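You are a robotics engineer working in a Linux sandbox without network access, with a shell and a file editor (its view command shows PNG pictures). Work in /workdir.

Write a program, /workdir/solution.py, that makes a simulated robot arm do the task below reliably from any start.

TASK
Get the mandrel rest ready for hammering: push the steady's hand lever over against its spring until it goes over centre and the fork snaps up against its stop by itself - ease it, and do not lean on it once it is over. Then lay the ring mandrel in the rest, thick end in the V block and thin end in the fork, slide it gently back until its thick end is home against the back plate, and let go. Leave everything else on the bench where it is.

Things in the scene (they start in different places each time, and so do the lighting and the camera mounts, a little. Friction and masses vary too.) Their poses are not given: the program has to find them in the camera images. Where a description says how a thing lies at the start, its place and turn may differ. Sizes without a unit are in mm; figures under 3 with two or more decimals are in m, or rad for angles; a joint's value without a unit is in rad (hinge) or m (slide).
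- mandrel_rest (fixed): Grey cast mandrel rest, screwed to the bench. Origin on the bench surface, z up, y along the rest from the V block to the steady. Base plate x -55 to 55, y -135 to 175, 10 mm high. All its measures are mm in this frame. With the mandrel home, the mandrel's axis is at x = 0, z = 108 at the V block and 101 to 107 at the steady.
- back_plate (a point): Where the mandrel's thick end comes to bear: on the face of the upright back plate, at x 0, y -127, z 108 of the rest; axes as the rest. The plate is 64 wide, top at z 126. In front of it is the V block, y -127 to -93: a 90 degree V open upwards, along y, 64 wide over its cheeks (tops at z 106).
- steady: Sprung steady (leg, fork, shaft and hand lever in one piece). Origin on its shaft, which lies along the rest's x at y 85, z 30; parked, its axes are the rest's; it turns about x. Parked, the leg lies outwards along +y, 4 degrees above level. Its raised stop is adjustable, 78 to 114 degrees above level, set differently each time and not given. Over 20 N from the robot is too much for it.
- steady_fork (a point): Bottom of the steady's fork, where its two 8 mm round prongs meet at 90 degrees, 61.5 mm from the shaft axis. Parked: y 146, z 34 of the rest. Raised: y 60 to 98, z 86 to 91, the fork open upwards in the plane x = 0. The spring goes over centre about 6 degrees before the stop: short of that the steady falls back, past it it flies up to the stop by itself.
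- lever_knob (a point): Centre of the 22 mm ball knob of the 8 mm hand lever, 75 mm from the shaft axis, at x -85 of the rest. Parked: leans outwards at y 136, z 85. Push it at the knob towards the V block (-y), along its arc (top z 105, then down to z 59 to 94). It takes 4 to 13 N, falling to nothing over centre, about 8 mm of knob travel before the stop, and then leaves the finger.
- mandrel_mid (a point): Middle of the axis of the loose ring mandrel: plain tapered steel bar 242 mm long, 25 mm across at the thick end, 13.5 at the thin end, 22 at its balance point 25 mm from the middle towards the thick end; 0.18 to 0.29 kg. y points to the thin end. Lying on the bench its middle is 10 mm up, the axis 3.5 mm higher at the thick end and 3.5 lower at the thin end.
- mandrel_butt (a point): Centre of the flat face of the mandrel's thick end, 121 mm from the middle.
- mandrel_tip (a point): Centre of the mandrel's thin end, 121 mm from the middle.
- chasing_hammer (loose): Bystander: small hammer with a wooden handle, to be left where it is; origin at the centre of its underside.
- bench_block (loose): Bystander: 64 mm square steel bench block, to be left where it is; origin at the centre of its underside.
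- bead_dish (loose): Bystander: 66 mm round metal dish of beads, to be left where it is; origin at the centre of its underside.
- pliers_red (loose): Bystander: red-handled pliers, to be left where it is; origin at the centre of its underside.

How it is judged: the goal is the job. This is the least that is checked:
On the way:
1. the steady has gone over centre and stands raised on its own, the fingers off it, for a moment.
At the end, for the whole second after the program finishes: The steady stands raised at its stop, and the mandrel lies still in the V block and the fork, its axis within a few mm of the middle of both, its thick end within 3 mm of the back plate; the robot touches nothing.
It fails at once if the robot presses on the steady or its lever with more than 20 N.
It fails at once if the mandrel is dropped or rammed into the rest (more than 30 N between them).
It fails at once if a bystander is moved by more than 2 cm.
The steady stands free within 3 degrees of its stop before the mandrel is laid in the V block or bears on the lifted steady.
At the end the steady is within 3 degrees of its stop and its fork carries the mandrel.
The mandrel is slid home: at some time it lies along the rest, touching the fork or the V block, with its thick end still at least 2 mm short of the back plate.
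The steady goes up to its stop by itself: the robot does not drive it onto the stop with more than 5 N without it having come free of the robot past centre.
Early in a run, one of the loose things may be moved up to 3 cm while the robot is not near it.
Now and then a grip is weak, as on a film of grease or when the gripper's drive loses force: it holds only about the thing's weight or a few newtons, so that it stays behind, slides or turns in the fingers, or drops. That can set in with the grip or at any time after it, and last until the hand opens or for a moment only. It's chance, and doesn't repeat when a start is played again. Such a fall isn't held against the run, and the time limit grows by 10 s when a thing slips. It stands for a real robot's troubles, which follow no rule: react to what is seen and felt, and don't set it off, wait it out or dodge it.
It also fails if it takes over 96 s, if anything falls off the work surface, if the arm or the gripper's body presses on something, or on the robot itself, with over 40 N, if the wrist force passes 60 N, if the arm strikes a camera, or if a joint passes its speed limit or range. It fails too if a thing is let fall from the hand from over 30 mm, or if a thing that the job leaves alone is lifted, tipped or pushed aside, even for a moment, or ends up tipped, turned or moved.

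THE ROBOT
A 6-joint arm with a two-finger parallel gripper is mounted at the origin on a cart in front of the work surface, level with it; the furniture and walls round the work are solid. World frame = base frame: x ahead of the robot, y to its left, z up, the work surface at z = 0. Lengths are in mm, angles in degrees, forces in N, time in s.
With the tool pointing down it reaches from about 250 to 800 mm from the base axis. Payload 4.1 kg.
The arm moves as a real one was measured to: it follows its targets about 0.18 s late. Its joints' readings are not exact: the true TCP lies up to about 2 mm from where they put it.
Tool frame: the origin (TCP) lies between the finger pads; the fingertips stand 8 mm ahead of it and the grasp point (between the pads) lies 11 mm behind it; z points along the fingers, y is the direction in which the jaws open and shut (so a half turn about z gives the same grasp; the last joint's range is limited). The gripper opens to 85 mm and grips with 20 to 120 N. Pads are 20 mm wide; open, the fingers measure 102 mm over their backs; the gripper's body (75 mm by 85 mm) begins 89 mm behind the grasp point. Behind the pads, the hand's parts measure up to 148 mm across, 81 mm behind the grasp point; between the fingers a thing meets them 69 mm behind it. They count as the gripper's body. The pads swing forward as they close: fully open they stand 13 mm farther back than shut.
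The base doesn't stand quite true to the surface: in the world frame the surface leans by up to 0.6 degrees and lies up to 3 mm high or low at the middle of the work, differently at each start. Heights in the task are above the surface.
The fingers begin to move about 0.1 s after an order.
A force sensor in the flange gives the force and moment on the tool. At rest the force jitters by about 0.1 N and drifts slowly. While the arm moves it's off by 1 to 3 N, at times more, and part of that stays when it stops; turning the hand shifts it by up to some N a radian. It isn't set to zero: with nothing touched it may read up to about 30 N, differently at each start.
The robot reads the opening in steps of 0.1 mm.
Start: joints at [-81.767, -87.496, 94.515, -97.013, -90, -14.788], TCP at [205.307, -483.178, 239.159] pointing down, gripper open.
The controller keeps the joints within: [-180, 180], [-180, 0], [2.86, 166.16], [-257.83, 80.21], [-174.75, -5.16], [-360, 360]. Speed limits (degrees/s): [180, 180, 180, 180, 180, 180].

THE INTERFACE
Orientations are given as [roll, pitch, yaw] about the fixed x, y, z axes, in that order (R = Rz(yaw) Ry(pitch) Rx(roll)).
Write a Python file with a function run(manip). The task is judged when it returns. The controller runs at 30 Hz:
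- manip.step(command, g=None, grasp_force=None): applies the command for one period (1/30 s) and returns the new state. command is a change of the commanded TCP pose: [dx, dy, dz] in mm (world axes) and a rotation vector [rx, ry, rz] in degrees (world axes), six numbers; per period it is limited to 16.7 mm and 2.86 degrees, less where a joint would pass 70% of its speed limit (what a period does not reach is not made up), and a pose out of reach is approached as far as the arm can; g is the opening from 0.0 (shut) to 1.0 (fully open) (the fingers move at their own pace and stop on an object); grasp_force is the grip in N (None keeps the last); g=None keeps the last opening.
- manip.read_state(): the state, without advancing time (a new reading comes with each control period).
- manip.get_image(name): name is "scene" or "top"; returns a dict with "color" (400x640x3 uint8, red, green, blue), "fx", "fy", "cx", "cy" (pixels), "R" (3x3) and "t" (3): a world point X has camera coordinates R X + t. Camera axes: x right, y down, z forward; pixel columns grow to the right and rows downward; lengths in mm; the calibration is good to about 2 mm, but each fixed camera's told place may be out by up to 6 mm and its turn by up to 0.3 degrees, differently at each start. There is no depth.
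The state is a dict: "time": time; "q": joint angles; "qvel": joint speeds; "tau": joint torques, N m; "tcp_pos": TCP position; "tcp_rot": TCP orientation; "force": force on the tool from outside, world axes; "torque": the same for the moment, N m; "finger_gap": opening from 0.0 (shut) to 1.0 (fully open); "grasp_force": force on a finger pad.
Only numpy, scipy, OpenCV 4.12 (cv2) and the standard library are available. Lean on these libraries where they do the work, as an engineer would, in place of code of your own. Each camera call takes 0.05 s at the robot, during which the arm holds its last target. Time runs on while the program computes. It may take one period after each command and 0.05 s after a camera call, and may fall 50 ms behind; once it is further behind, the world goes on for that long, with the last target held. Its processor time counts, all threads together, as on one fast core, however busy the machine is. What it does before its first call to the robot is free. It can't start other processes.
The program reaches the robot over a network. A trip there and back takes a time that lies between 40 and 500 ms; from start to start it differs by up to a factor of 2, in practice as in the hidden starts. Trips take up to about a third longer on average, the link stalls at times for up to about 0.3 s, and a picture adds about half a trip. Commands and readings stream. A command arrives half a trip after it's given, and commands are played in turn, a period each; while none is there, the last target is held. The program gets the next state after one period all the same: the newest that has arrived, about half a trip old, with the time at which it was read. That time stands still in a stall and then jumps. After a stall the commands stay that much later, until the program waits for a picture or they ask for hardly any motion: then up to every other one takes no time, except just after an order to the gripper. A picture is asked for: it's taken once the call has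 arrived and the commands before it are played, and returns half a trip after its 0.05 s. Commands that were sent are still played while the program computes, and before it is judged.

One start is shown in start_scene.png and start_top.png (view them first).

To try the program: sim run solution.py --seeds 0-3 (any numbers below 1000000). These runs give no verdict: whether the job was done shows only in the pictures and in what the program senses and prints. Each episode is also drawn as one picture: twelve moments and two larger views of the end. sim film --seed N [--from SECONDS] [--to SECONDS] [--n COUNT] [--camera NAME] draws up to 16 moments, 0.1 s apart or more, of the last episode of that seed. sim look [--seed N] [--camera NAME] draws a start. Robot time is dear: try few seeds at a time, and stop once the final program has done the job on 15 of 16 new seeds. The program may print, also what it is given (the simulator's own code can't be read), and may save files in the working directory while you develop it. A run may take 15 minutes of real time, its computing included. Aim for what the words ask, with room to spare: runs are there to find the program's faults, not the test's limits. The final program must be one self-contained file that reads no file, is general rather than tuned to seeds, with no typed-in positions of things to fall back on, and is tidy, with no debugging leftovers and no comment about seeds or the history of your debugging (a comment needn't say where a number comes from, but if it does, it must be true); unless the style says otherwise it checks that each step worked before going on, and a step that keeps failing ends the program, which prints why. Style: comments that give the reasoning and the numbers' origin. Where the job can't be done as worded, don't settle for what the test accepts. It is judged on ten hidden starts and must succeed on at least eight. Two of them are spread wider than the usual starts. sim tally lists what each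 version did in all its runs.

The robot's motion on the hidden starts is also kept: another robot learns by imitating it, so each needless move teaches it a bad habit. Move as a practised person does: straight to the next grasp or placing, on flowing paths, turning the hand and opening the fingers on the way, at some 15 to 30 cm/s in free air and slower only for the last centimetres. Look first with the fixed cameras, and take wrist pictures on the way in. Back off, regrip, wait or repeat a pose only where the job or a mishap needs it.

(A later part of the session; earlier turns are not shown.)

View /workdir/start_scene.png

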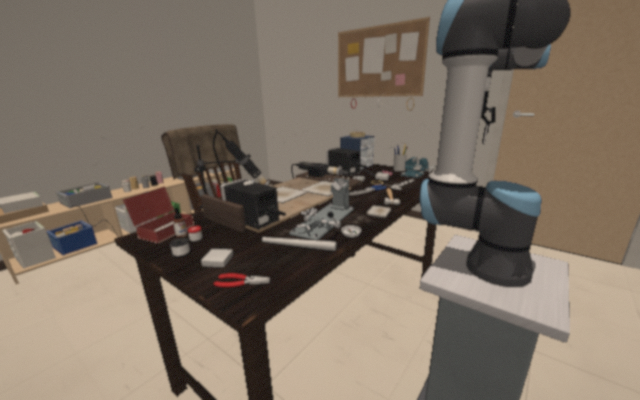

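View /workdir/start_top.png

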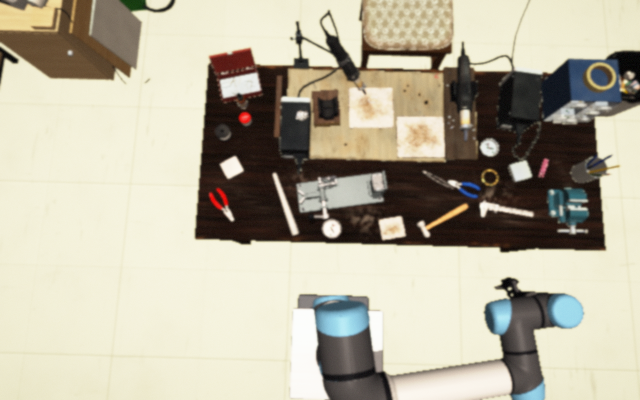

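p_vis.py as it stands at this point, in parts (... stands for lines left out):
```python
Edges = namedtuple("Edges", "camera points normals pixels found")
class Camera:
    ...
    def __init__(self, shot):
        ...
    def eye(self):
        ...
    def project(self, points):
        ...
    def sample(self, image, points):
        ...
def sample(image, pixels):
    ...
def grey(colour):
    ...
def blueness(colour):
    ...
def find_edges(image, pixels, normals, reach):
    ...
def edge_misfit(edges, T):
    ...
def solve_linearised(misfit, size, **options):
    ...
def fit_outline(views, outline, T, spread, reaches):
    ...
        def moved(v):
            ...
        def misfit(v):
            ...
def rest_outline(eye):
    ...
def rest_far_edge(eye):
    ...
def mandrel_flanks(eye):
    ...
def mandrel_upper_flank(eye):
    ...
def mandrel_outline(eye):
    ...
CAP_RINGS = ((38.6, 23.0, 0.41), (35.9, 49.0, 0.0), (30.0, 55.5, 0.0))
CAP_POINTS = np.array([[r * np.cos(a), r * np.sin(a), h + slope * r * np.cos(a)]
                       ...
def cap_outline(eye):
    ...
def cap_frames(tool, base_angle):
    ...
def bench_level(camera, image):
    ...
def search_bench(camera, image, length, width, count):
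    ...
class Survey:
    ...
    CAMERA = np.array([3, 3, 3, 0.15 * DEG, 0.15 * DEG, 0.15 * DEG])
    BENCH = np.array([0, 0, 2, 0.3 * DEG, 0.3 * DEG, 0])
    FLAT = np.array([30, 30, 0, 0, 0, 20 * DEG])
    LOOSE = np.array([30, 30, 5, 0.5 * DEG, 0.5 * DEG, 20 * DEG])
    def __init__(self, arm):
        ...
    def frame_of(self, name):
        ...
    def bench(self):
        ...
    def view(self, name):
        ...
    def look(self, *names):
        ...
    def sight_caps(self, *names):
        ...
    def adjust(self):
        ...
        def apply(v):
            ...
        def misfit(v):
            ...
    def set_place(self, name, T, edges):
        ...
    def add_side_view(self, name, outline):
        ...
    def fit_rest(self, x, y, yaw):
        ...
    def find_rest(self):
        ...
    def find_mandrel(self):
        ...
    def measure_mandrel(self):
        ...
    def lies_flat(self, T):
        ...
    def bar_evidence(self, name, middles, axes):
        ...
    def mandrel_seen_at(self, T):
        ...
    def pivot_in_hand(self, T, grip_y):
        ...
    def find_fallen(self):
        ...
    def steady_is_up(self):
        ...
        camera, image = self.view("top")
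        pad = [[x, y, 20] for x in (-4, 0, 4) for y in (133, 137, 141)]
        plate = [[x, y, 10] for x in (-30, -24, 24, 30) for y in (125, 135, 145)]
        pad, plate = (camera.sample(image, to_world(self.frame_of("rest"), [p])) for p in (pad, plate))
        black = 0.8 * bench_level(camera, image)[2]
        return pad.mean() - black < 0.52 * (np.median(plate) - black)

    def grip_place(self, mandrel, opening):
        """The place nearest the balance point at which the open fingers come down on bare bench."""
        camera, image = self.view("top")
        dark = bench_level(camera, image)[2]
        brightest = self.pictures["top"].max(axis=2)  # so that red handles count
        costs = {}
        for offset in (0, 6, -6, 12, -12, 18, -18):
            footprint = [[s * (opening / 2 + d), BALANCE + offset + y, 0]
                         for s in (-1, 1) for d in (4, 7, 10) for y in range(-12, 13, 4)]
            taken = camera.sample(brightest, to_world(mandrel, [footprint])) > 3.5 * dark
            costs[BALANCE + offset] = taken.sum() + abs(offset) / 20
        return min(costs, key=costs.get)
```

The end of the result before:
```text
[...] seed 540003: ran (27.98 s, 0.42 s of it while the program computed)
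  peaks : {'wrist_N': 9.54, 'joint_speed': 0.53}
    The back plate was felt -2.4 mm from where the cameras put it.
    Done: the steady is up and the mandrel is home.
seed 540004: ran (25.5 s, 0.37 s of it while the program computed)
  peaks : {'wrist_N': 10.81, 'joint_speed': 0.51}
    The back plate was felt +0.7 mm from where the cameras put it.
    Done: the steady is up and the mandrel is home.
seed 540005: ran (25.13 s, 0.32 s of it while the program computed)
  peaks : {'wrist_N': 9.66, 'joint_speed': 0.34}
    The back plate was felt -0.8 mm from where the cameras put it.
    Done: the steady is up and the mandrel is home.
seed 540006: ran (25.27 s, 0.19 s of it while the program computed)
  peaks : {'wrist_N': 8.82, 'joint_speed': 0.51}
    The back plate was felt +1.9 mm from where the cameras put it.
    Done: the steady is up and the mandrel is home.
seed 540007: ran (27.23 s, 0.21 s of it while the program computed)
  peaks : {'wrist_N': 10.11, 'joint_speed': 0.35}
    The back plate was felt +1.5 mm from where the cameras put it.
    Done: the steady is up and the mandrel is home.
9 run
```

```bash
cd /workdir && md5sum solution.py && sim run solution.py --seeds 540008-540015 > o2.txt 2>&1; cat o2.txt; cat ends.py
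```

```text
a312c93745752c994ccc2202b49f7bea  solution.py
seed 540008: ran (27.5 s, 0.19 s of it while the program computed)
  peaks (forces smoothed over 0.04 s; joint_speed as a share of its limit): {'wrist_N': 9.11, 'joint_speed': 0.51}
  printed:
    The back plate was felt -2.4 mm from where the cameras put it.
    Done: the steady is up and the mandrel is home.
seed 540009: ran (26.84 s, 0.23 s of it while the program computed)
  peaks (forces smoothed over 0.04 s; joint_speed as a share of its limit): {'wrist_N': 10.8, 'joint_speed': 0.5}
  printed:
    The back plate was felt -0.2 mm from where the cameras put it.
    Done: the steady is up and the mandrel is home.
seed 540010: ran (25.71 s, 0.24 s of it while the program computed)
  peaks (forces smoothed over 0.04 s; joint_speed as a share of its limit): {'wrist_N': 10.21, 'joint_speed': 0.45}
  printed:
    The back plate was felt -0.8 mm from where the cameras put it.
    Done: the steady is up and the mandrel is home.
seed 540011: ran (26.92 s, 0.19 s of it while the program computed)
  peaks (forces smoothed over 0.04 s; joint_speed as a share of its limit): {'wrist_N': 9.75, 'joint_speed': 0.52}
  printed:
    The back plate was felt +4.7 mm from where the cameras put it.
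    Done: the steady is up and the mandrel is home.
seed 540012: stopped at 14.32 s: the arm or the gripper's body pressed on something with over 40 N (gripper body on hot_air_station_c5) (14.32 s, 0.19 s of it while the program computed)
  peaks (forces smoothed over 0.04 s; joint_speed as a share of its limit): {'wrist_N': 64.77, 'joint_speed': 0.36}
seed 540013: ran (24.17 s, 0.22 s of it while the program computed)
  peaks (forces smoothed over 0.04 s; joint_speed as a share of its limit): {'wrist_N': 8.4, 'joint_speed': 0.52}
  printed:
    The back plate was felt +1.5 mm from where the cameras put it.
    Done: the steady is up and the mandrel is home.
seed 540014: ran (24.94 s, 0.27 s of it while the program computed)
  peaks (forces smoothed over 0.04 s; joint_speed as a share of its limit): {'wrist_N': 10.54, 'joint_speed': 0.55}
  printed:
    The back plate was felt -0.4 mm from where the cameras put it.
    Done: the steady is up and the mandrel is home.
seed 540015: ran (24.44 s, 0.27 s of it while the program computed)
  peaks (forces smoothed over 0.04 s; joint_speed as a share of its limit): {'wrist_N': 8.57, 'joint_speed': 0.53}
  printed:
    The back plate was felt +2.5 mm from where the cameras put it.
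    Done: the steady is up and the mandrel is home.
seed 540008 drawn, picture: /workdir/pics/film_83_540008.png
seed 540009 drawn, picture: /workdir/pics/film_83_540009.png
seed 540010 drawn, picture: /workdir/pics/film_83_540010.png
seed 540011 drawn, picture: /workdir/pics/film_83_540011.png
seed 540012 drawn, picture: /workdir/pics/film_83_540012.png
seed 540013 drawn, picture: /workdir/pics/film_83_540013.png
seed 540014 drawn, picture: /workdir/pics/film_83_540014.png
seed 540015 drawn, picture: /workdir/pics/film_83_540015.png
8 run
import cv2,numpy as np,sys
T=[]
for f in sys.argv[1:]:
    im=cv2.imread(f); a=im[835:950,165:420]; b=im[835:950,830:1010]
    v=cv2.resize(np.hstack([a,b]),None,fx=2.2,fy=2.2,interpolation=cv2.INTER_CUBIC); v=(255*(v/255.)**.75).astype(np.uint8); cv2.putText(v,f[-8:-4],(5,20),0,.7,(0,255,255),2); T.append(v)
cv2.imwrite('v2.png',np.vstack([np.hstack(T[i:i+2]) for i in range(0,len(T),2)]))
```

View /workdir/pics/film_83_540012.png

```bash
cd /workdir && cat p_head.py p_task.py; sim look --seed 540012 --camera top; sim look --seed 540012 --camera scene
```

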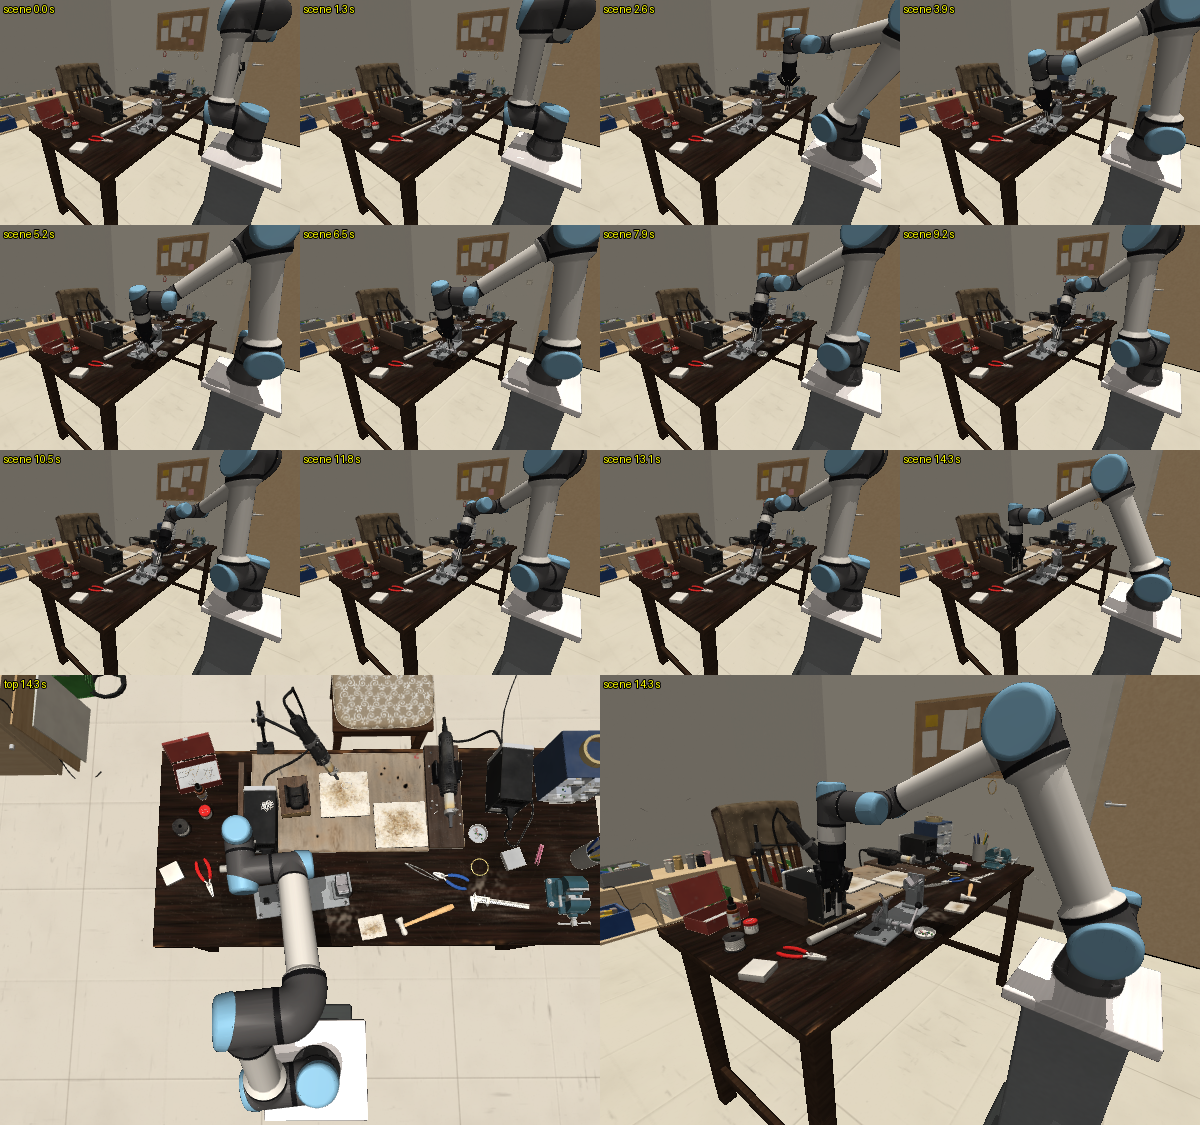

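```text
"""Raise the sprung steady of the mandrel rest, then lay the ring mandrel in the rest and slide it home.

The fixed cameras are told their poses to some 10 mm only, so they are first registered to the arm by
the blue caps on its wrist. Vision then brings the hand to within a few millimetres, and the wrist
sensor decides when the lever is over, when the mandrel is seated and when it is home.

Lengths are mm, forces N, times s; angles are radians. A frame is a 4 x 4 pose in the world.
"""
from collections import namedtuple

import cv2
import numpy as np
from scipy.optimize import approx_fprime, least_squares
from scipy.spatial.transform import Rotation

cv2.setNumThreads(1)  # the time of all threads counts, and the pictures are small

DEG = np.pi / 180
PERIOD = 1 / 30
UP = np.array([0.0, 0.0, 1.0])

# The rest in its own frame, and the mandrel, from the task's description.
SHAFT = np.array([-85.0, 85.0, 30.0])  # where the lever's plane meets the shaft
LEVER_LENGTH = 75.0
KNOB_RADIUS = 11.0
LEVER_PARKED = 47 * DEG  # above level: the knob at y 136, z 85
LEG_BEHIND_LEVER = 43 * DEG  # the parked leg lies at 4 degrees
CENTRE_TO_STOP = 6 * DEG
BUTT_HOME = np.array([0.0, -127.0, 108.0])
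HALF_LENGTH = 121.0
ENDS = np.array([[0, -HALF_LENGTH, 0], [0, HALF_LENGTH, 0]])  # thick, thin
BALANCE = -25.0  # along the mandrel, from its middle towards the thin end
MANDREL_WEIGHT = 2.3  # the middle of 0.18 to 0.29 kg
FULL_OPENING = 85.0


class Failure(Exception):
    """A step that cannot be completed; the message says why."""


class Mishap(Exception):
    """The hand is empty too early; the mandrel has to be found and picked up again."""


class Dropped(Mishap):
    def __init__(self):
        super().__init__("the mandrel has slipped out of the fingers")


# ---------------------------------------------------------------------------------------------- geometry

def frame(shift=(0, 0, 0), turn=(0, 0, 0)):
    """The frame with this origin and rotation vector."""
    T = np.eye(4)
    T[:3, :3] = cv2.Rodrigues(np.array(turn, float))[0]
    T[:3, 3] = shift
    return T


def frame_from_axes(origin, x, z):
    T = frame(origin)
    T[:3, :3] = np.column_stack([x, np.cross(z, x), z])
    return T


def to_world(T, points):
    return np.asarray(points, float) @ T[:3, :3].T + T[:3, 3]


def to_local(T, points):
    return (np.asarray(points, float) - T[:3, 3]) @ T[:3, :3]


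def rotation_between(A, B):
    """The rotation vector, in world axes, that turns frame A into frame B."""
    return Rotation.from_matrix(B[:3, :3] @ A[:3, :3].T).as_rotvec()


def heading(T):
    return np.arctan2(T[1, 0], T[0, 0])


def unit(v):
    return v / np.linalg.norm(v, axis=-1, keepdims=True)


def wrap(angle):
    return (angle + np.pi) % (2 * np.pi) - np.pi


def pitched(angle, y):
    """A turn about the mandrel's x axis at y along it; positive lifts the thin end."""
    return frame((0, y, 0), (angle, 0, 0)) @ frame((0, -y, 0))


def at_height(T, z):
    return np.array([T[0, 3], T[1, 3], z])


def mandrel_radius(y):
    """At y from the middle towards the thin end."""
    return np.interp(y, [-HALF_LENGTH, BALANCE, HALF_LENGTH], [25 / 2, 22 / 2, 13.5 / 2])


# The mandrel above its footprint on the bench: middle 10 mm up, axis falling 3.5 mm towards the thin end.
LYING = frame((0, 0, 10), (-3.5 / HALF_LENGTH, 0, 0))


# ------------------------------------------------------------------------------------------------- lever

class LeverPush:
    """Pushes the knob along its arc with the flat edge of the shut fingers."""

    FACE = 10.0  # half the pads' width
    START = LEVER_PARKED - 10 * DEG
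    HAND_MOMENT = 1.7  # N m from the hand's own weight per sine of its lean; measured, it varies by 0.2

    def __init__(self, arm, survey):
        self.arm, self.survey = arm, survey
        self.hand = arm.hand_in(survey.frame_of("rest"))

    @staticmethod
    def lean(angle):
        """The hand leans with the lever, which keeps its edge square to the knob's path and its tip off
        the rod. It stops leaning before the earliest centre (115 degrees) so that the sensor is quiet."""
        return np.interp(angle, [62 * DEG, 108 * DEG], [-20 * DEG, 32 * DEG])

    def knob_to_tcp(self, angle, eased):
        """The finger is drawn outwards a little faster than the knob rolls on it. Its friction then lifts
        the knob along the arc; pressing inwards instead would double the load on the lever."""
        outward = np.interp(angle / DEG, [47, 62, 108, 120], [-8.0, -4.3, -3.0, 0.0]) + eased
        return frame(turn=(self.lean(angle), 0, 0)) @ frame((0, KNOB_RADIUS + self.FACE, outward))

    def tool_at(self, angle, eased=0.0):
        knob = SHAFT + LEVER_LENGTH * np.array([0, np.cos(angle), np.sin(angle)])
        return self.survey.frame_of("rest") @ frame(knob) @ self.knob_to_tcp(angle, eased) @ self.hand

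    def approach(self):
        arm, survey = self.arm, self.survey
        goal = self.tool_at(self.START)
        arm.step(gap=2, grip=20)
        # Over the knob (top at z 96) and down behind it.
        above = to_world(survey.frame_of("rest"), (SHAFT[0], 185, 165))
        arm.travel(goal, via=[above], radius=70, turning=(0, 20))
        arm.settle()
        survey.look("top", "scene")
        survey.sight_caps("top", "scene")
        survey.adjust()

    def push(self):
        """Ease the lever over centre; returns the angle at which it left the finger, or None."""
        arm, rest = self.arm, self.survey.frame_of("rest")
        arm.tare()
        offset = arm.target[:3, 3] - self.tool_at(self.START)[:3, 3]  # what the last look corrected
        angle, rate, eased = self.START, 0.0, 0.0
        sent, angles, forces = [], [], []
        for _ in range(int(25 / PERIOD)):
            offset *= 0.75
            arm.step(frame(offset) @ self.tool_at(angle, eased))
            sent.append((angle, *arm.target[:3, 3]))
            if not arm.fresh:
                continue
            reached = self.angle_reached(np.array(sent))
            force, moment = arm.load(rest)
            # The moment gives the force on the finger's edge some ten times more finely than the force does.
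            weight = self.HAND_MOMENT * (np.sin(self.lean(self.START)) - np.sin(self.lean(reached)))
            press = (moment[0] - weight) / arm.MOMENT_ARM
            angles.append(reached)
            forces.append(press)
            if np.linalg.norm(force) > 17 or reached > 158 * DEG:
                return None
            if reached > 112 * DEG and min(forces[-20:]) < 1.5 and press > min(forces[-20:]) + 1.5:
                return reached - CENTRE_TO_STOP  # the knob again, so it is at its stop already
            if reached > 75 * DEG and max(forces) < 1.3:
                return None  # it takes at least 4 N, so the finger has missed the knob
            centre = self.centre_passed(np.array(angles), np.array(forces))
            if centre is not None:
                return centre
            inward = force @ [0, np.cos(reached), np.sin(reached)]
            if inward > 2 and angle < 120 * DEG:
                eased = min(eased + 0.5 * (inward - 2) * PERIOD, 4.0)
            # The stop is at least 6 degrees beyond any angle at which the knob still presses, and the force
            # falls by less than 0.45 N a degree. Leading by no more than that, the finger never meets the stop.
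            free = max(108 * DEG, reached + 2.2 * DEG + max(press - 0.7, 0) / 0.45 * DEG)
            top_rate = np.interp(angle, [50 * DEG, 60 * DEG], [16 * DEG, 32 * DEG])
            rate = min(rate + 120 * DEG * PERIOD, top_rate, max(free - angle, 0) / (3 * PERIOD))
            angle += rate * PERIOD
        return None

    def angle_reached(self, sent):
        """The lever angle at which the commanded path passes the arm's last reading."""
        distance = np.linalg.norm(sent[:, 1:] - self.arm.state["tcp_pos"], axis=1)
        near = sent[distance.argmin()]
        tangent = self.survey.frame_of("rest")[:3, :3] @ [0, -np.sin(near[0]), np.cos(near[0])]
        return near[0] + (self.arm.state["tcp_pos"] - near[1:]) @ tangent / LEVER_LENGTH

    @staticmethod
    def centre_passed(angles, forces):
        """Over centre the falling force levels out at nothing: the angle of that kink, once it shows."""
        back = angles[-1] - angles
        early = (back > 2 * DEG) & (back < 7 * DEG)
        now = forces[-3:].mean()
        if angles[-1] < 110 * DEG or early.sum() < 5 or now > 1.5:
            return None
        slope, on_line = np.polyfit(back[early], forces[early], 1)  # 0.15 to 0.3 N a degree
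        if slope < 0.04 / DEG:
            return None
        # Two signs must agree, each in degrees of the earlier fall: the force stands clear of the line
        # that it was following, and it has hardly fallen over the last 1.5 degrees.
        past = (now - on_line) / slope
        fallen = (np.interp(1.5 * DEG, back[::-1], forces[::-1]) - now) / slope
        return angles[-1] - past if past > 1.4 * DEG and fallen < 0.5 * DEG else None

    def leave(self):
        """Back and up off the knob, still leaning, which leaves the top camera a view of the steady."""
        arm = self.arm
        back = self.survey.frame_of("rest")[:3, 1]
        goal = frame(8 * back + 35 * UP) @ arm.target
        arm.travel(goal, via=[arm.target[:3, 3] + 6 * back + 6 * UP])
        arm.settle()


def raise_steady(arm, survey):
    """Returns the leg's angle at its stop."""
    for _ in range(3):
        lever = LeverPush(arm, survey)
        lever.approach()
        centre = lever.push()
        lever.leave()
        survey.look("top", "scene")
        if survey.steady_is_up():
            survey.sight_caps("top", "scene")
            survey.adjust()
            survey.add_side_view("rest", rest_far_edge)
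            # Without the kink, take the middle of the stop's range; laying feels for the seat anyway.
            return 96 * DEG if centre is None else centre + CENTRE_TO_STOP - LEG_BEHIND_LEVER
        print("The steady is not up; pushing again.")
    raise Failure("the steady does not stay raised")


# ----------------------------------------------------------------------------------------------- mandrel

def seat(rest, leg):
    """The mandrel's frame when it is home. In the fork its axis lies 77 mm from the shaft along the leg,
    which gives the 101 to 107 mm of the description."""
    fork = SHAFT * [0, 1, 1] + 77 * np.array([0, np.cos(leg), np.sin(leg)])
    axis = unit(fork - BUTT_HOME)
    return rest @ frame(BUTT_HOME + HALF_LENGTH * axis, (np.arcsin(axis[2]), 0, 0))


class Grip:
    """One go with the mandrel, from picking it up to letting it go."""

    OPENING = 36.0  # 7 mm to spare on either side, and little room taken from the neighbours
    FORCE = 27.0  # many times the weight, yet 1 N at an end pivots the mandrel, so both ends find their seats
    LIFT = 70.0
    SHORT_OF_HOME = 11.0

    def __init__(self, arm, survey, mandrel, on_bench):
        self.arm, self.survey, self.on_bench = arm, survey, on_bench
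        self.grip_y = survey.grip_place(mandrel, self.OPENING) if on_bench else BALANCE
        # With the TCP just above the axis the fingertips clear the bench by 3 mm, over twice the survey's scatter.
        at_grip = frame((0, self.grip_y, 0.5))
        self.held_at = at_grip @ arm.hand_in(mandrel @ at_grip)  # the tool in the mandrel's frame
        self.grasp = mandrel @ self.held_at
        self.held_gap = None
        self.slipped = False

    def lost(self):
        """Keeps watch on the opening: on the taper even a small slip shows as a step in it."""
        change = abs(self.arm.gap() - self.held_gap)
        self.slipped |= change > 0.2 or self.arm.state["grasp_force"] < self.FORCE / 2
        return change > 7

    def move(self, goal, **options):
        if not self.arm.travel(goal, watch=self.lost, **options):
            raise Dropped

    def close(self):
        arm = self.arm
        for _ in range(2):
            arm.step(gap=0, grip=self.FORCE)
            gaps = []
            while len(gaps) < 45 and not (len(gaps) > 4 and gaps[-4] - gaps[-1] < 0.15 and gaps[-1] < 28):
                arm.step()
                gaps += [arm.gap()] * arm.fresh
            if not 12 < arm.gap() < 28:
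                raise Mishap("the fingers have not closed on the mandrel")
            if arm.state["grasp_force"] > self.FORCE / 2:
                break
            print("The grip is weak; gripping again.")
            self.open()
        else:
            raise Mishap("the gripper does not grip")
        self.held_gap = arm.gap()

    def open(self):
        self.arm.step(gap=self.OPENING)
        for _ in range(45):
            if self.arm.gap() > self.OPENING - 6:
                return
            self.arm.step()
        raise Failure("the fingers do not open")

    def pressing(self, newtons):
        return self.arm.load(np.eye(4), readings=2)[0, 2] > newtons

    def pick(self):
        arm = self.arm
        arm.step(gap=self.OPENING)
        # Fingertips above the fork (about 115 mm) on the way, then straight down.
        via = [at_height(arm.target, max(arm.target[2, 3], 145)),
               at_height(self.grasp, max(self.grasp[2, 3] + 60, 135))]
        arm.travel(self.grasp if self.on_bench else frame(20 * UP) @ self.grasp, via=via, turning=(0, 45))
        arm.settle(within=1.0)
        if not self.on_bench:  # there may be parts of the rest beside it
            arm.hold(0.2)
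            arm.tare()
            arm.creep(-UP, 20, 5, lambda: self.pressing(2))
            self.held_at = self.held_at @ np.linalg.inv(self.grasp) @ arm.target
            self.grasp = arm.target
        self.close()

    def pivot(self):
        """A weak grip lets the mandrel swing down with no sign in the fingers or the wrist, so look."""
        self.survey.look("scene")
        if self.lost():
            raise Dropped
        return self.survey.pivot_in_hand(self.arm.tool() @ np.linalg.inv(self.held_at), self.grip_y)

    def lift(self, spot):
        self.move(frame(self.LIFT * UP) @ self.grasp, end_speed=40)
        pivot = self.pivot()
        if pivot:
            self.put_down(spot, pivot)
            raise Mishap("the mandrel has turned in the fingers")

    def carry(self, goal, height=150):
        """Over the fork and the V block; a swinging end must also clear a box 145 mm high nearby."""
        arm = self.arm
        height = max(height + 28 * min(abs(arm.turn_to(goal)) / (40 * DEG), 1), arm.target[2, 3] + 10)
        still = [max(height - 35 - T[2, 3], 0) for T in (arm.target, goal)]
        self.move(goal, via=[at_height(arm.target, height), at_height(goal, height)], radius=55, turning=still)

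    def put_down(self, spot, pivot):
        """Lay the mandrel back on the bench. If it hangs, the hand comes down in an arc about its low end."""
        arm = self.arm
        low_end = HALF_LENGTH if pivot < 0 else -HALF_LENGTH
        above = frame(12 * UP) @ spot  # it may also have sunk by the 8 mm of pad below it
        flat = above @ self.held_at
        arc = [to_world(above @ pitched(a, low_end), self.held_at[:3, 3]) for a in np.linspace(pivot, 0, 5)]
        if np.linalg.norm(arm.target[:2, 3] - flat[:2, 3]) > 30:
            self.carry(frame(arc[0] - arc[-1]) @ flat, height=165 + abs(np.sin(pivot) * (low_end - self.grip_y)))
        else:
            arc = arc[1:]
        self.move(flat, via=arc[1:-1] if pivot else (), radius=20, speed=80)
        arm.settle()
        arm.tare()
        arm.creep(-UP, 14, 5, lambda: self.pressing(3) or self.lost())
        self.open()

    def support(self, rest):
        """The rest's force on the mandrel in the rest's axes; the moment gives the level parts more finely."""
        force, moment = self.arm.load(rest, readings=2)
        return -moment[1] / self.arm.MOMENT_ARM, moment[0] / self.arm.MOMENT_ARM, force[2]

    def lay(self, home, spot):
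        """Thick end first into the V block, short of the back plate; the thin end then sinks into the fork."""
        arm, rest = self.arm, self.survey.frame_of("rest")
        short = frame(self.SHORT_OF_HOME * rest[:3, 1]) @ home
        laid = short @ pitched(2 * DEG, self.grip_y) @ self.held_at
        try:
            self.carry(frame(15 * UP) @ laid)
            if self.lower(laid, spot):
                return
            # No firm seat: either the steady has given way, or a weak grip lets the pads slide down the mandrel.
            self.survey.look("top", "scene")
            if not (self.survey.steady_is_up() and self.survey.mandrel_seen_at(short)):
                self.put_down(spot, 0.0)
                raise Mishap("the rest did not carry the mandrel")
        except Dropped:
            # Late on the way it falls into its seat, where it can simply be taken again.
            self.open()
            arm.hold(0.3)
            self.survey.look("scene")
            if not self.survey.mandrel_seen_at(short):
                raise
            arm.travel(laid, via=[at_height(laid, arm.target[2, 3])], speed=80)
        print("The mandrel has slipped but lies in the rest; gripping again.")
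        self.regrip()

    def lower(self, laid, spot):
        """Returns whether both ends were felt to bear."""
        arm = self.arm
        arm.settle(within=0.5)
        pivot = self.pivot()
        if abs(pivot) > 12 * DEG:
            self.put_down(spot, pivot)
            raise Mishap("the mandrel has turned in the fingers")
        arm.hold(0.1)
        arm.tare()
        # A sideways error lands it early on a flank, in trials by up to 5 mm, and a slip by up to 8 mm more.
        # The seat is stiff, some 15 N a mm, so that much of the way is felt slowly.
        if not self.slipped:
            self.move(frame(9 * UP) @ laid, speed=30, end_speed=5)
        felt = arm.creep(-UP, arm.target[2, 3] - laid[2, 3] + 6, 4.5, lambda: self.pressing(3) or self.lost())
        if self.lost():
            raise Dropped
        return felt

    def regrip(self):
        """Take the mandrel again where it lies in the rest; its place between the pads is then less sure."""
        self.open()
        self.arm.settle()
        self.arm.hold(0.2)
        self.arm.tare()
        self.arm.zero[2] -= MANDREL_WEIGHT  # as if it hung in the hand, like the tare before laying
        self.close()
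        self.slipped = True

    def slide(self, home_y):
        """Slide back under about the mandrel's own weight; returns whether the back plate was felt."""
        arm, rest = self.arm, self.survey.frame_of("rest")
        sliding, bearing = False, 4.0
        for _ in range(int(10 / PERIOD)):
            side, back, up = self.support(rest)
            y = to_local(rest, arm.state["tcp_pos"])[1]
            lead = y - to_local(rest, arm.target[:3, 3])[1]
            near = self.slipped or y < home_y + 5
            # Friction in the V is about as large as the load on it; the plate is what clearly exceeds that.
            # The load is smoothed over 0.4 s because the plate itself raises it.
            bearing += (min(up, 6) - bearing) * PERIOD / 0.4
            if sliding and back > (3 + 1.2 * max(bearing, 2) if near else 11):
                arm.shift(lead * rest[:3, 1])
                return True
            if y < home_y - (10 if self.slipped else 6) or self.lost():
                return False
            sliding = sliding or up < 5
            speed = 4.5 if near else 8
            along = -speed if sliding and lead < 0.3 * speed else 0
            # Give way to a flank and follow it down to the middle. With 0.3 s of delay and 15 N a mm,
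            # higher gains would bounce.
            across = np.clip(0.3 * side, -1.5, 1.5)
            rise = 0.15 * (up - 3) - 0.8 * abs(across) * (up < 4.5) - 0.8 * (up < 1)
            arm.shift(rest[:3, :3] @ [across, along, rise] * PERIOD * arm.fresh)
        return False

    def slide_home(self, home):
        rest = self.survey.frame_of("rest")
        home_y = to_local(rest, (home @ self.held_at)[:3, 3])[1]
        felt = self.slide(home_y)
        for _ in range(2):
            if not felt:
                print("The back plate was not felt; gripping again.")
                self.regrip()
                felt = self.slide(to_local(rest, self.arm.target[:3, 3])[1] - 8)  # it may have stayed behind
        self.arm.hold(0.1)
        self.open()
        if not felt:
            raise Failure("the mandrel does not slide home")
        miss = to_local(rest, self.arm.target[:3, 3])[1] - home_y
        print(f"The back plate was felt {miss:+.1f} mm from where the cameras put it.")


def find_again(arm, survey):
    """After a mishap: get out of the top camera's way and find the mandrel, once it has stopped rolling.

    Returns its frame and whether it lies flat on the bench.
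    """
    rest = survey.frame_of("rest")
    lookouts = [(frame(arm.start[:3, 3]), True)]  # from where the arm started, the whole bench is in view
    if np.linalg.norm(to_local(rest, arm.target[:3, 3])[:2]) > 210:  # away from the rest a nearer one may do
        lookouts.insert(0, (rest @ frame((-110, -30, 180)), False))
    arm.step(gap=Grip.OPENING + 10)
    for lookout, full_view in lookouts:
        arm.travel(lookout @ arm.hand_in(lookout), via=[at_height(arm.target, max(arm.target[2, 3], 190))],
                   turning=(30, 0))
        arm.settle()
        last, missed = None, 0
        for _ in range(15):
            survey.look("top", "scene")
            T, _ = survey.find_mandrel()
            flat = T is not None and survey.lies_flat(T)
            if not flat:
                T = survey.find_fallen() if full_view else None
            if T is None:
                missed += 1
                if missed > (3 if full_view else 0):
                    break
            elif last is not None and np.abs(to_world(T, ENDS) - last)[:, :2].max() < (1.0 if flat else 5.0):
                return T, flat
            else:
                last = to_world(T, ENDS)
            arm.hold(0.2)
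    raise Failure("the mandrel is not to be seen lying still")


def do_job(arm):
    survey = Survey(arm)
    survey.look("top", "scene")
    survey.sight_caps("top")
    survey.find_rest()
    leg = raise_steady(arm, survey)
    # Loose things may have been moved since the start, so the mandrel is located only now.
    mandrel, on_bench = survey.measure_mandrel(), True
    if mandrel is None:
        mandrel, on_bench = find_again(arm, survey)
    spot = mandrel  # a free place on the bench, should it have to be put down

    for _ in range(5):
        if on_bench:
            spot = mandrel
            if not survey.steady_is_up():  # a falling mandrel can knock it back
                leg = raise_steady(arm, survey)
        home = seat(survey.frame_of("rest"), leg)
        try:
            grip = Grip(arm, survey, mandrel, on_bench)
            grip.pick()
            grip.lift(spot)
            if not on_bench:  # on the rest it was seen too roughly to be laid from this grip
                grip.put_down(spot, 0.0)
                raise Mishap("the mandrel was put back on the bench for a fresh start")
            grip.lay(home, spot)
            grip.slide_home(home)
            arm.travel(frame(60 * UP) @ arm.target)
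            survey.look("scene")
            if survey.mandrel_seen_at(home):
                return
            mandrel, on_bench = find_again(arm, survey)
            if np.abs(to_local(home, to_world(mandrel, ENDS))[:, [0, 2]]).max() < 8:
                return  # it is in the rest after all, and the back plate was felt
            print("The mandrel has not stayed in the rest.")
        except Mishap as mishap:
            print(f"Mishap at {arm.state['time']:.1f} s: {mishap}.")
            mandrel, on_bench = find_again(arm, survey)
    raise Failure("the mandrel could not be laid in the rest in five goes")


def run(manip):
    try:
        do_job(Arm(manip))
        print("Done: the steady is up and the mandrel is home.")
    except Failure as failure:
        print(f"Stopped: {failure}.")
picture: /workdir/pics/look_169.png
picture: /workdir/pics/look_170.png
```

```bash
cd /workdir && cat p_vis.py | sed -n '1,2000p' | grep -n "def \|^class"; cat p_arm.py; grep -n "def grip_place" -A45 p_vis.py; cat p_dev.py; ls; python3 -c "
import cv2,numpy as np
a=cv2.imread('pics/look_169.png');b=cv2.imread('pics/look_170.png');print(a.shape)
s=a.shape[1]/640
c=lambda im,x0,y0,x1,y1:cv2.resize(im[int(y0*s):int(y1*s),int(x0*s):int(x1*s)],(800,600),interpolation=cv2.INTER_CUBIC)
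v=np.hstack([c(a,160,60,400,240),c(b,160,140,400,320)]);cv2.imwrite('v.png',(255*(v/255.)**.65).astype(np.uint8))"
```

View /workdir/v.png

```text
9:class Camera:
12:    def __init__(self, shot):
20:    def eye(self):
23:    def project(self, points):
27:    def sample(self, image, points):
32:def sample(image, pixels):
37:def grey(colour):
41:def blueness(colour):
47:def find_edges(image, pixels, normals, reach):
64:def edge_misfit(edges, T):
68:def solve_linearised(misfit, size, **options):
75:def fit_outline(views, outline, T, spread, reaches):
91:        def moved(v):
94:        def misfit(v):
108:def rest_outline(eye):
122:def rest_far_edge(eye):
129:def mandrel_flanks(eye):
136:def mandrel_upper_flank(eye):
143:def mandrel_outline(eye):
161:def cap_outline(eye):
179:def cap_frames(tool, base_angle):
189:def bench_level(camera, image):
196:def search_bench(camera, image, length, width, count):
227:class Survey:
237:    def __init__(self, arm):
247:    def frame_of(self, name):
251:    def bench(self):
254:    def view(self, name):
257:    def look(self, *names):
264:    def sight_caps(self, *names):
278:    def adjust(self):
283:        def apply(v):
291:        def misfit(v):
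301:    def set_place(self, name, T, edges):
306:    def add_side_view(self, name, outline):
312:    def fit_rest(self, x, y, yaw):
323:    def find_rest(self):
337:    def find_mandrel(self):
349:    def measure_mandrel(self):
359:    def lies_flat(self, T):
365:    def bar_evidence(self, name, middles, axes):
379:    def mandrel_seen_at(self, T):
384:    def pivot_in_hand(self, T, grip_y):
393:    def find_fallen(self):
419:    def steady_is_up(self):
429:    def grip_place(self, mandrel, opening):

# ------------------------------------------------------------------------------------------------ motion

def rounded_path(corners, radius):
    """Points every millimetre along a polyline with rounded corners."""
    corners = np.array(corners, float)
    legs = np.linalg.norm(np.diff(corners, axis=0), axis=1) + 1e-9
    room = legs * np.r_[0.9, [0.5] * (len(legs) - 2), 0.9][:len(legs)]
    u = np.linspace(0, 1, 60)[:, None]
    points = [corners[:1]]
    for i in range(1, len(corners) - 1):
        before = corners[i] + (corners[i - 1] - corners[i]) * min(radius, room[i - 1]) / legs[i - 1]
        after = corners[i] + (corners[i + 1] - corners[i]) * min(radius, room[i]) / legs[i]
        points.append((1 - u) ** 2 * before + 2 * u * (1 - u) * corners[i] + u ** 2 * after)
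    points = np.vstack(points + [corners[-1:]])
    arc = np.append(0, np.cumsum(np.linalg.norm(np.diff(points, axis=0), axis=1)))
    at = np.linspace(0, arc[-1], max(int(arc[-1]), 20))
    return np.column_stack([np.interp(at, arc, c) for c in points.T]), at


class Arm:
    """Keeps the commanded tool frame, and turns goals into the controller's increments."""

    SPEED = 280.0
    ACCELERATION = 600.0
    TURN_RATE = 78 * DEG  # the controller clips at 86 degrees a second
    MOMENT_ARM = 0.29  # m, measured: the moment that a newton across the fingertips gives

    def __init__(self, manip):
        self.manip = manip
        self.state = manip.read_state()
        self.fresh = True  # whether the last step brought a new reading
        self.start = self.target = self.tool()
        self.recent = [self.wrench()]
        self.zero = self.wrench()

    def tool(self):
        T = frame(self.state["tcp_pos"])
        T[:3, :3] = Rotation.from_euler("xyz", self.state["tcp_rot"], degrees=True).as_matrix()
        return T

    def wrench(self):
        return np.r_[self.state["force"], self.state["torque"]]

    def gap(self):
        return self.state["finger_gap"] * FULL_OPENING

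    def tare(self):
        self.zero = np.mean(self.recent[-5:], axis=0)

    def load(self, T, readings=1):
        """Force and moment on the tool since the last tare, in the axes of frame T."""
        return (np.mean(self.recent[-readings:], axis=0) - self.zero).reshape(2, 3) @ T[:3, :3]

    def step(self, T=None, gap=None, grip=None):
        T = self.target if T is None else T
        command = np.r_[T[:3, 3] - self.target[:3, 3], rotation_between(self.target, T) / DEG]
        before = self.state["time"]
        self.state = self.manip.step(command, None if gap is None else gap / FULL_OPENING, grip)
        self.target = T
        self.fresh = self.state["time"] > before
        if self.fresh:
            self.recent = self.recent[-14:] + [self.wrench()]

    def lag(self):
        return np.linalg.norm(self.target[:3, 3] - self.state["tcp_pos"])

    def settle(self, within=0.3):
        """Hold until the arm, which runs 0.2 to 0.6 s behind its commands, has arrived."""
        for _ in range(60):
            if self.lag() < within and np.abs(self.state["qvel"]).max() < 4 * within:
                return
            self.step()
        # What the controller clips off a command is not made up, so send the remainder.
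        goal, self.target = self.target, self.tool()
        self.travel(goal, speed=60)
        self.hold(0.7)
        if self.lag() > 2:
            raise Failure("the arm does not reach its target")

    def picture(self, name):
        shot = self.manip.get_image(name)
        self.state = self.manip.read_state()
        return shot

    def travel(self, goal, via=(), radius=80, turning=(0, 0), speed=SPEED, end_speed=0, watch=None):
        """One flowing move past the corners `via`; returns False if watch() called it off.

        The hand keeps its attitude for the first and last `turning` mm.
        """
        start = self.target
        points, arc = rounded_path([start[:3, 3], *via, goal[:3, 3]], radius)
        turn = self.turn_to(goal)
        tilt = rotation_between(start, frame(turn=-turn * UP) @ goal)
        # The share of the turn done along the path: an even rate that eases in and out.
        u = np.clip((arc - turning[0]) / max(arc[-1] - sum(turning), 1e-6), 0, 1)
        share = np.cumsum(np.clip(5 * np.minimum(u, 1 - u), 0, 1) + 1e-9)
        share = (share - share[0]) / (share[-1] - share[0])

        ds = max(arc[1], 1e-6)
        bend = np.linalg.norm(np.gradient(np.gradient(points, ds, axis=0), ds, axis=0), axis=1)
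        spin = np.gradient(share, ds) * (abs(turn) + np.linalg.norm(tilt))
        v = np.minimum(np.sqrt(self.ACCELERATION / (bend + 1e-9)), self.TURN_RATE / (spin + 1e-9)).clip(max=speed)
        v[0], v[-1] = 0, end_speed
        for order in (range(1, len(v)), range(len(v) - 2, -1, -1)):
            for i in order:
                v[i] = min(v[i], np.sqrt(v[i - order.step] ** 2 + 2 * self.ACCELERATION * ds))
        times = np.append(0, np.cumsum(2 * ds / (v[1:] + v[:-1])))
        for t in np.linspace(0, times[-1], int(times[-1] / PERIOD) + 2)[1:]:
            s = np.interp(t, times, share)
            T = frame(turn=s * turn * UP) @ frame(turn=s * tilt) @ start
            T[:3, 3] = [np.interp(t, times, c) for c in points.T]
            self.step(T)
            if watch and watch():
                return False
        return True

    def shift(self, offset):
        self.step(frame(offset) @ self.target)

    def creep(self, direction, distance, speed, touched):
        """Feel forward until touched(); returns whether it did, and holds the place where it was felt.

        The command never leads the last reading by more than 0.3 s of travel, so that a slow or stalled
        link cannot drive the stiff arm further into a contact.
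        """
        start = self.target[:3, 3]
        for _ in range(int((3 * distance / speed + 2) / PERIOD)):
            felt = (self.state["tcp_pos"] - start) @ direction
            sent = (self.target[:3, 3] - start) @ direction
            if touched():
                self.shift((felt - sent) * direction)
                return True
            if felt > distance - 0.2:
                break
            self.shift(max(min(sent + speed * PERIOD, felt + 0.3 * speed, distance) - sent, 0) * direction)
        return False

    def hold(self, seconds):
        for _ in range(round(seconds / PERIOD)):
            self.step()

    def turn_to(self, goal):
        """The turn about the vertical to `goal`: the shorter way, unless the last joint, which follows
        the base and counters the hand's turn, would come near its limit of 360 degrees."""
        turn = wrap(heading(goal) - heading(self.target))
        swing = np.arctan2(goal[1, 3], goal[0, 3]) - np.arctan2(self.target[1, 3], self.target[0, 3])
        joint = self.state["q"][5] * DEG + swing - turn
        return turn + 2 * np.pi * np.sign(joint) if abs(joint) > 340 * DEG else turn

    def hand_in(self, T):
        """The tool pointing along -z of frame T with its jaws along x, whichever way round is nearer."""
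        hands = (frame_from_axes((0, 0, 0), (0, s, 0), -UP) for s in (1, -1))
        return min(hands, key=lambda hand: abs(self.turn_to(T @ hand)))

429:    def grip_place(self, mandrel, opening):
430-        """The place nearest the balance point at which the open fingers come down on bare bench."""
431-        camera, image = self.view("top")
432-        dark = bench_level(camera, image)[2]
433-        brightest = self.pictures["top"].max(axis=2)  # so that red handles count
434-        costs = {}
435-        for offset in (0, 6, -6, 12, -12, 18, -18):
436-            footprint = [[s * (opening / 2 + d), BALANCE + offset + y, 0]
437-                         for s in (-1, 1) for d in (4, 7, 10) for y in range(-12, 13, 4)]
438-            taken = camera.sample(brightest, to_world(mandrel, [footprint])) > 3.5 * dark
439-            costs[BALANCE + offset] = taken.sum() + abs(offset) / 20
440-        return min(costs, key=costs.get)
441-

import pickle,os,time as _t
np.set_printoptions(precision=2,suppress=True,linewidth=200)
class _Rec:
    def __init__(s,m): s.m=m; s.log=[]; s.shots=[]; s.marks=[]
    def step(s,c,g=None,f=None):
        st=s.m.step(c,g,f); s.log.append((np.array(c),g,f,st)); return st
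    def read_state(s): return s.m.read_state()
    def get_image(s,n):
        im=s.m.get_image(n); s.shots.append((n,s.m.read_state(),im,len(s.log))); return im
_run=run
def run(m):
    r=_Rec(m); keep={}
    _i=Survey.__init__
    def init(self,*a): _i(self,*a); keep['s']=self
    Survey.__init__=init
    def wrapm(C,n,f):
        o=getattr(C,n)
        def w(self,*a,**k):
            v=o(self,*a,**k); print('%5.1f'%r.read_state()['time'],n,f(self,v,*a)); return v
        setattr(C,n,w)
    wrapm(LeverPush,'push',lambda s,v:v and round(v/DEG,1))
    wrapm(Grip,'pick',lambda s,v:'%s gy %d gap %.1f F %.1f'%(s.grasp[:3,3],s.grip_y,s.held_gap,s.arm.state['grasp_force']))
    wrapm(Grip,'pivot',lambda s,v:'%.0f slipped %s'%(v/DEG,s.slipped))
    wrapm(Grip,'lay',lambda s,v,h,_:'dz %.1f'%(s.arm.state['tcp_pos'][2]-(h@s.held_at)[2,3]))
    wrapm(Grip,'slide',lambda s,v,y:'%s %s %s slipped %s'%(v,to_local(s.survey.frame_of('rest'),s.arm.state['tcp_pos'])-[0,y,0],np.array(s.support(s.survey.frame_of('rest'))),s.slipped))
    wrapm(Survey,'find_fallen',lambda s,v:v if v is None else to_local(s.frame_of('rest'),to_world(v,ENDS)).ravel())
    if 'inject' in globals(): inject(r)
    try: _run(r)
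    finally:
        pics=[]
        for n,st,im,k in r.shots:
            if pics and pics[-1][0]==k: pics[-1][1]=st
            else: pics.append([k,st,None,None])
            pics[-1][2 if n=='top' else 3]=im
        name='r%.3f'%abs(r.shots[0][2]['t'][0]); s=keep['s']
        pickle.dump(dict(log=r.log,pics=pics,frames={k:s.frame_of(k) for k in s.places},cams={k:c.pose for k,c in s.cameras.items()}),open('/workdir/data/%s.pkl'%name,'wb')); print(name,'pics at',[round(p[1]['time'],1) for p in pics])
capfit.py
cb.py
data
dev.py
ends.py
exp1.py
exp1_body.py
ff.py
ff2.py
fin.py
grab.py
i3.py
i4.py
i_drop.py
i_pivot.py
ih.py
lev.py
lib.py
mk.sh
o.txt
o2.txt
p_arm.py
p_dev.py
p_head.py
p_task.py
p_vis.py
pad.py
pics
pl.py
replay.py
solution.py
st.py
st2.py
start_scene.png
start_top.png
t1.py
t2.py
tv.py
v.png
v.py
v1.png
v2.png
zt.py
(400, 640, 3)
```

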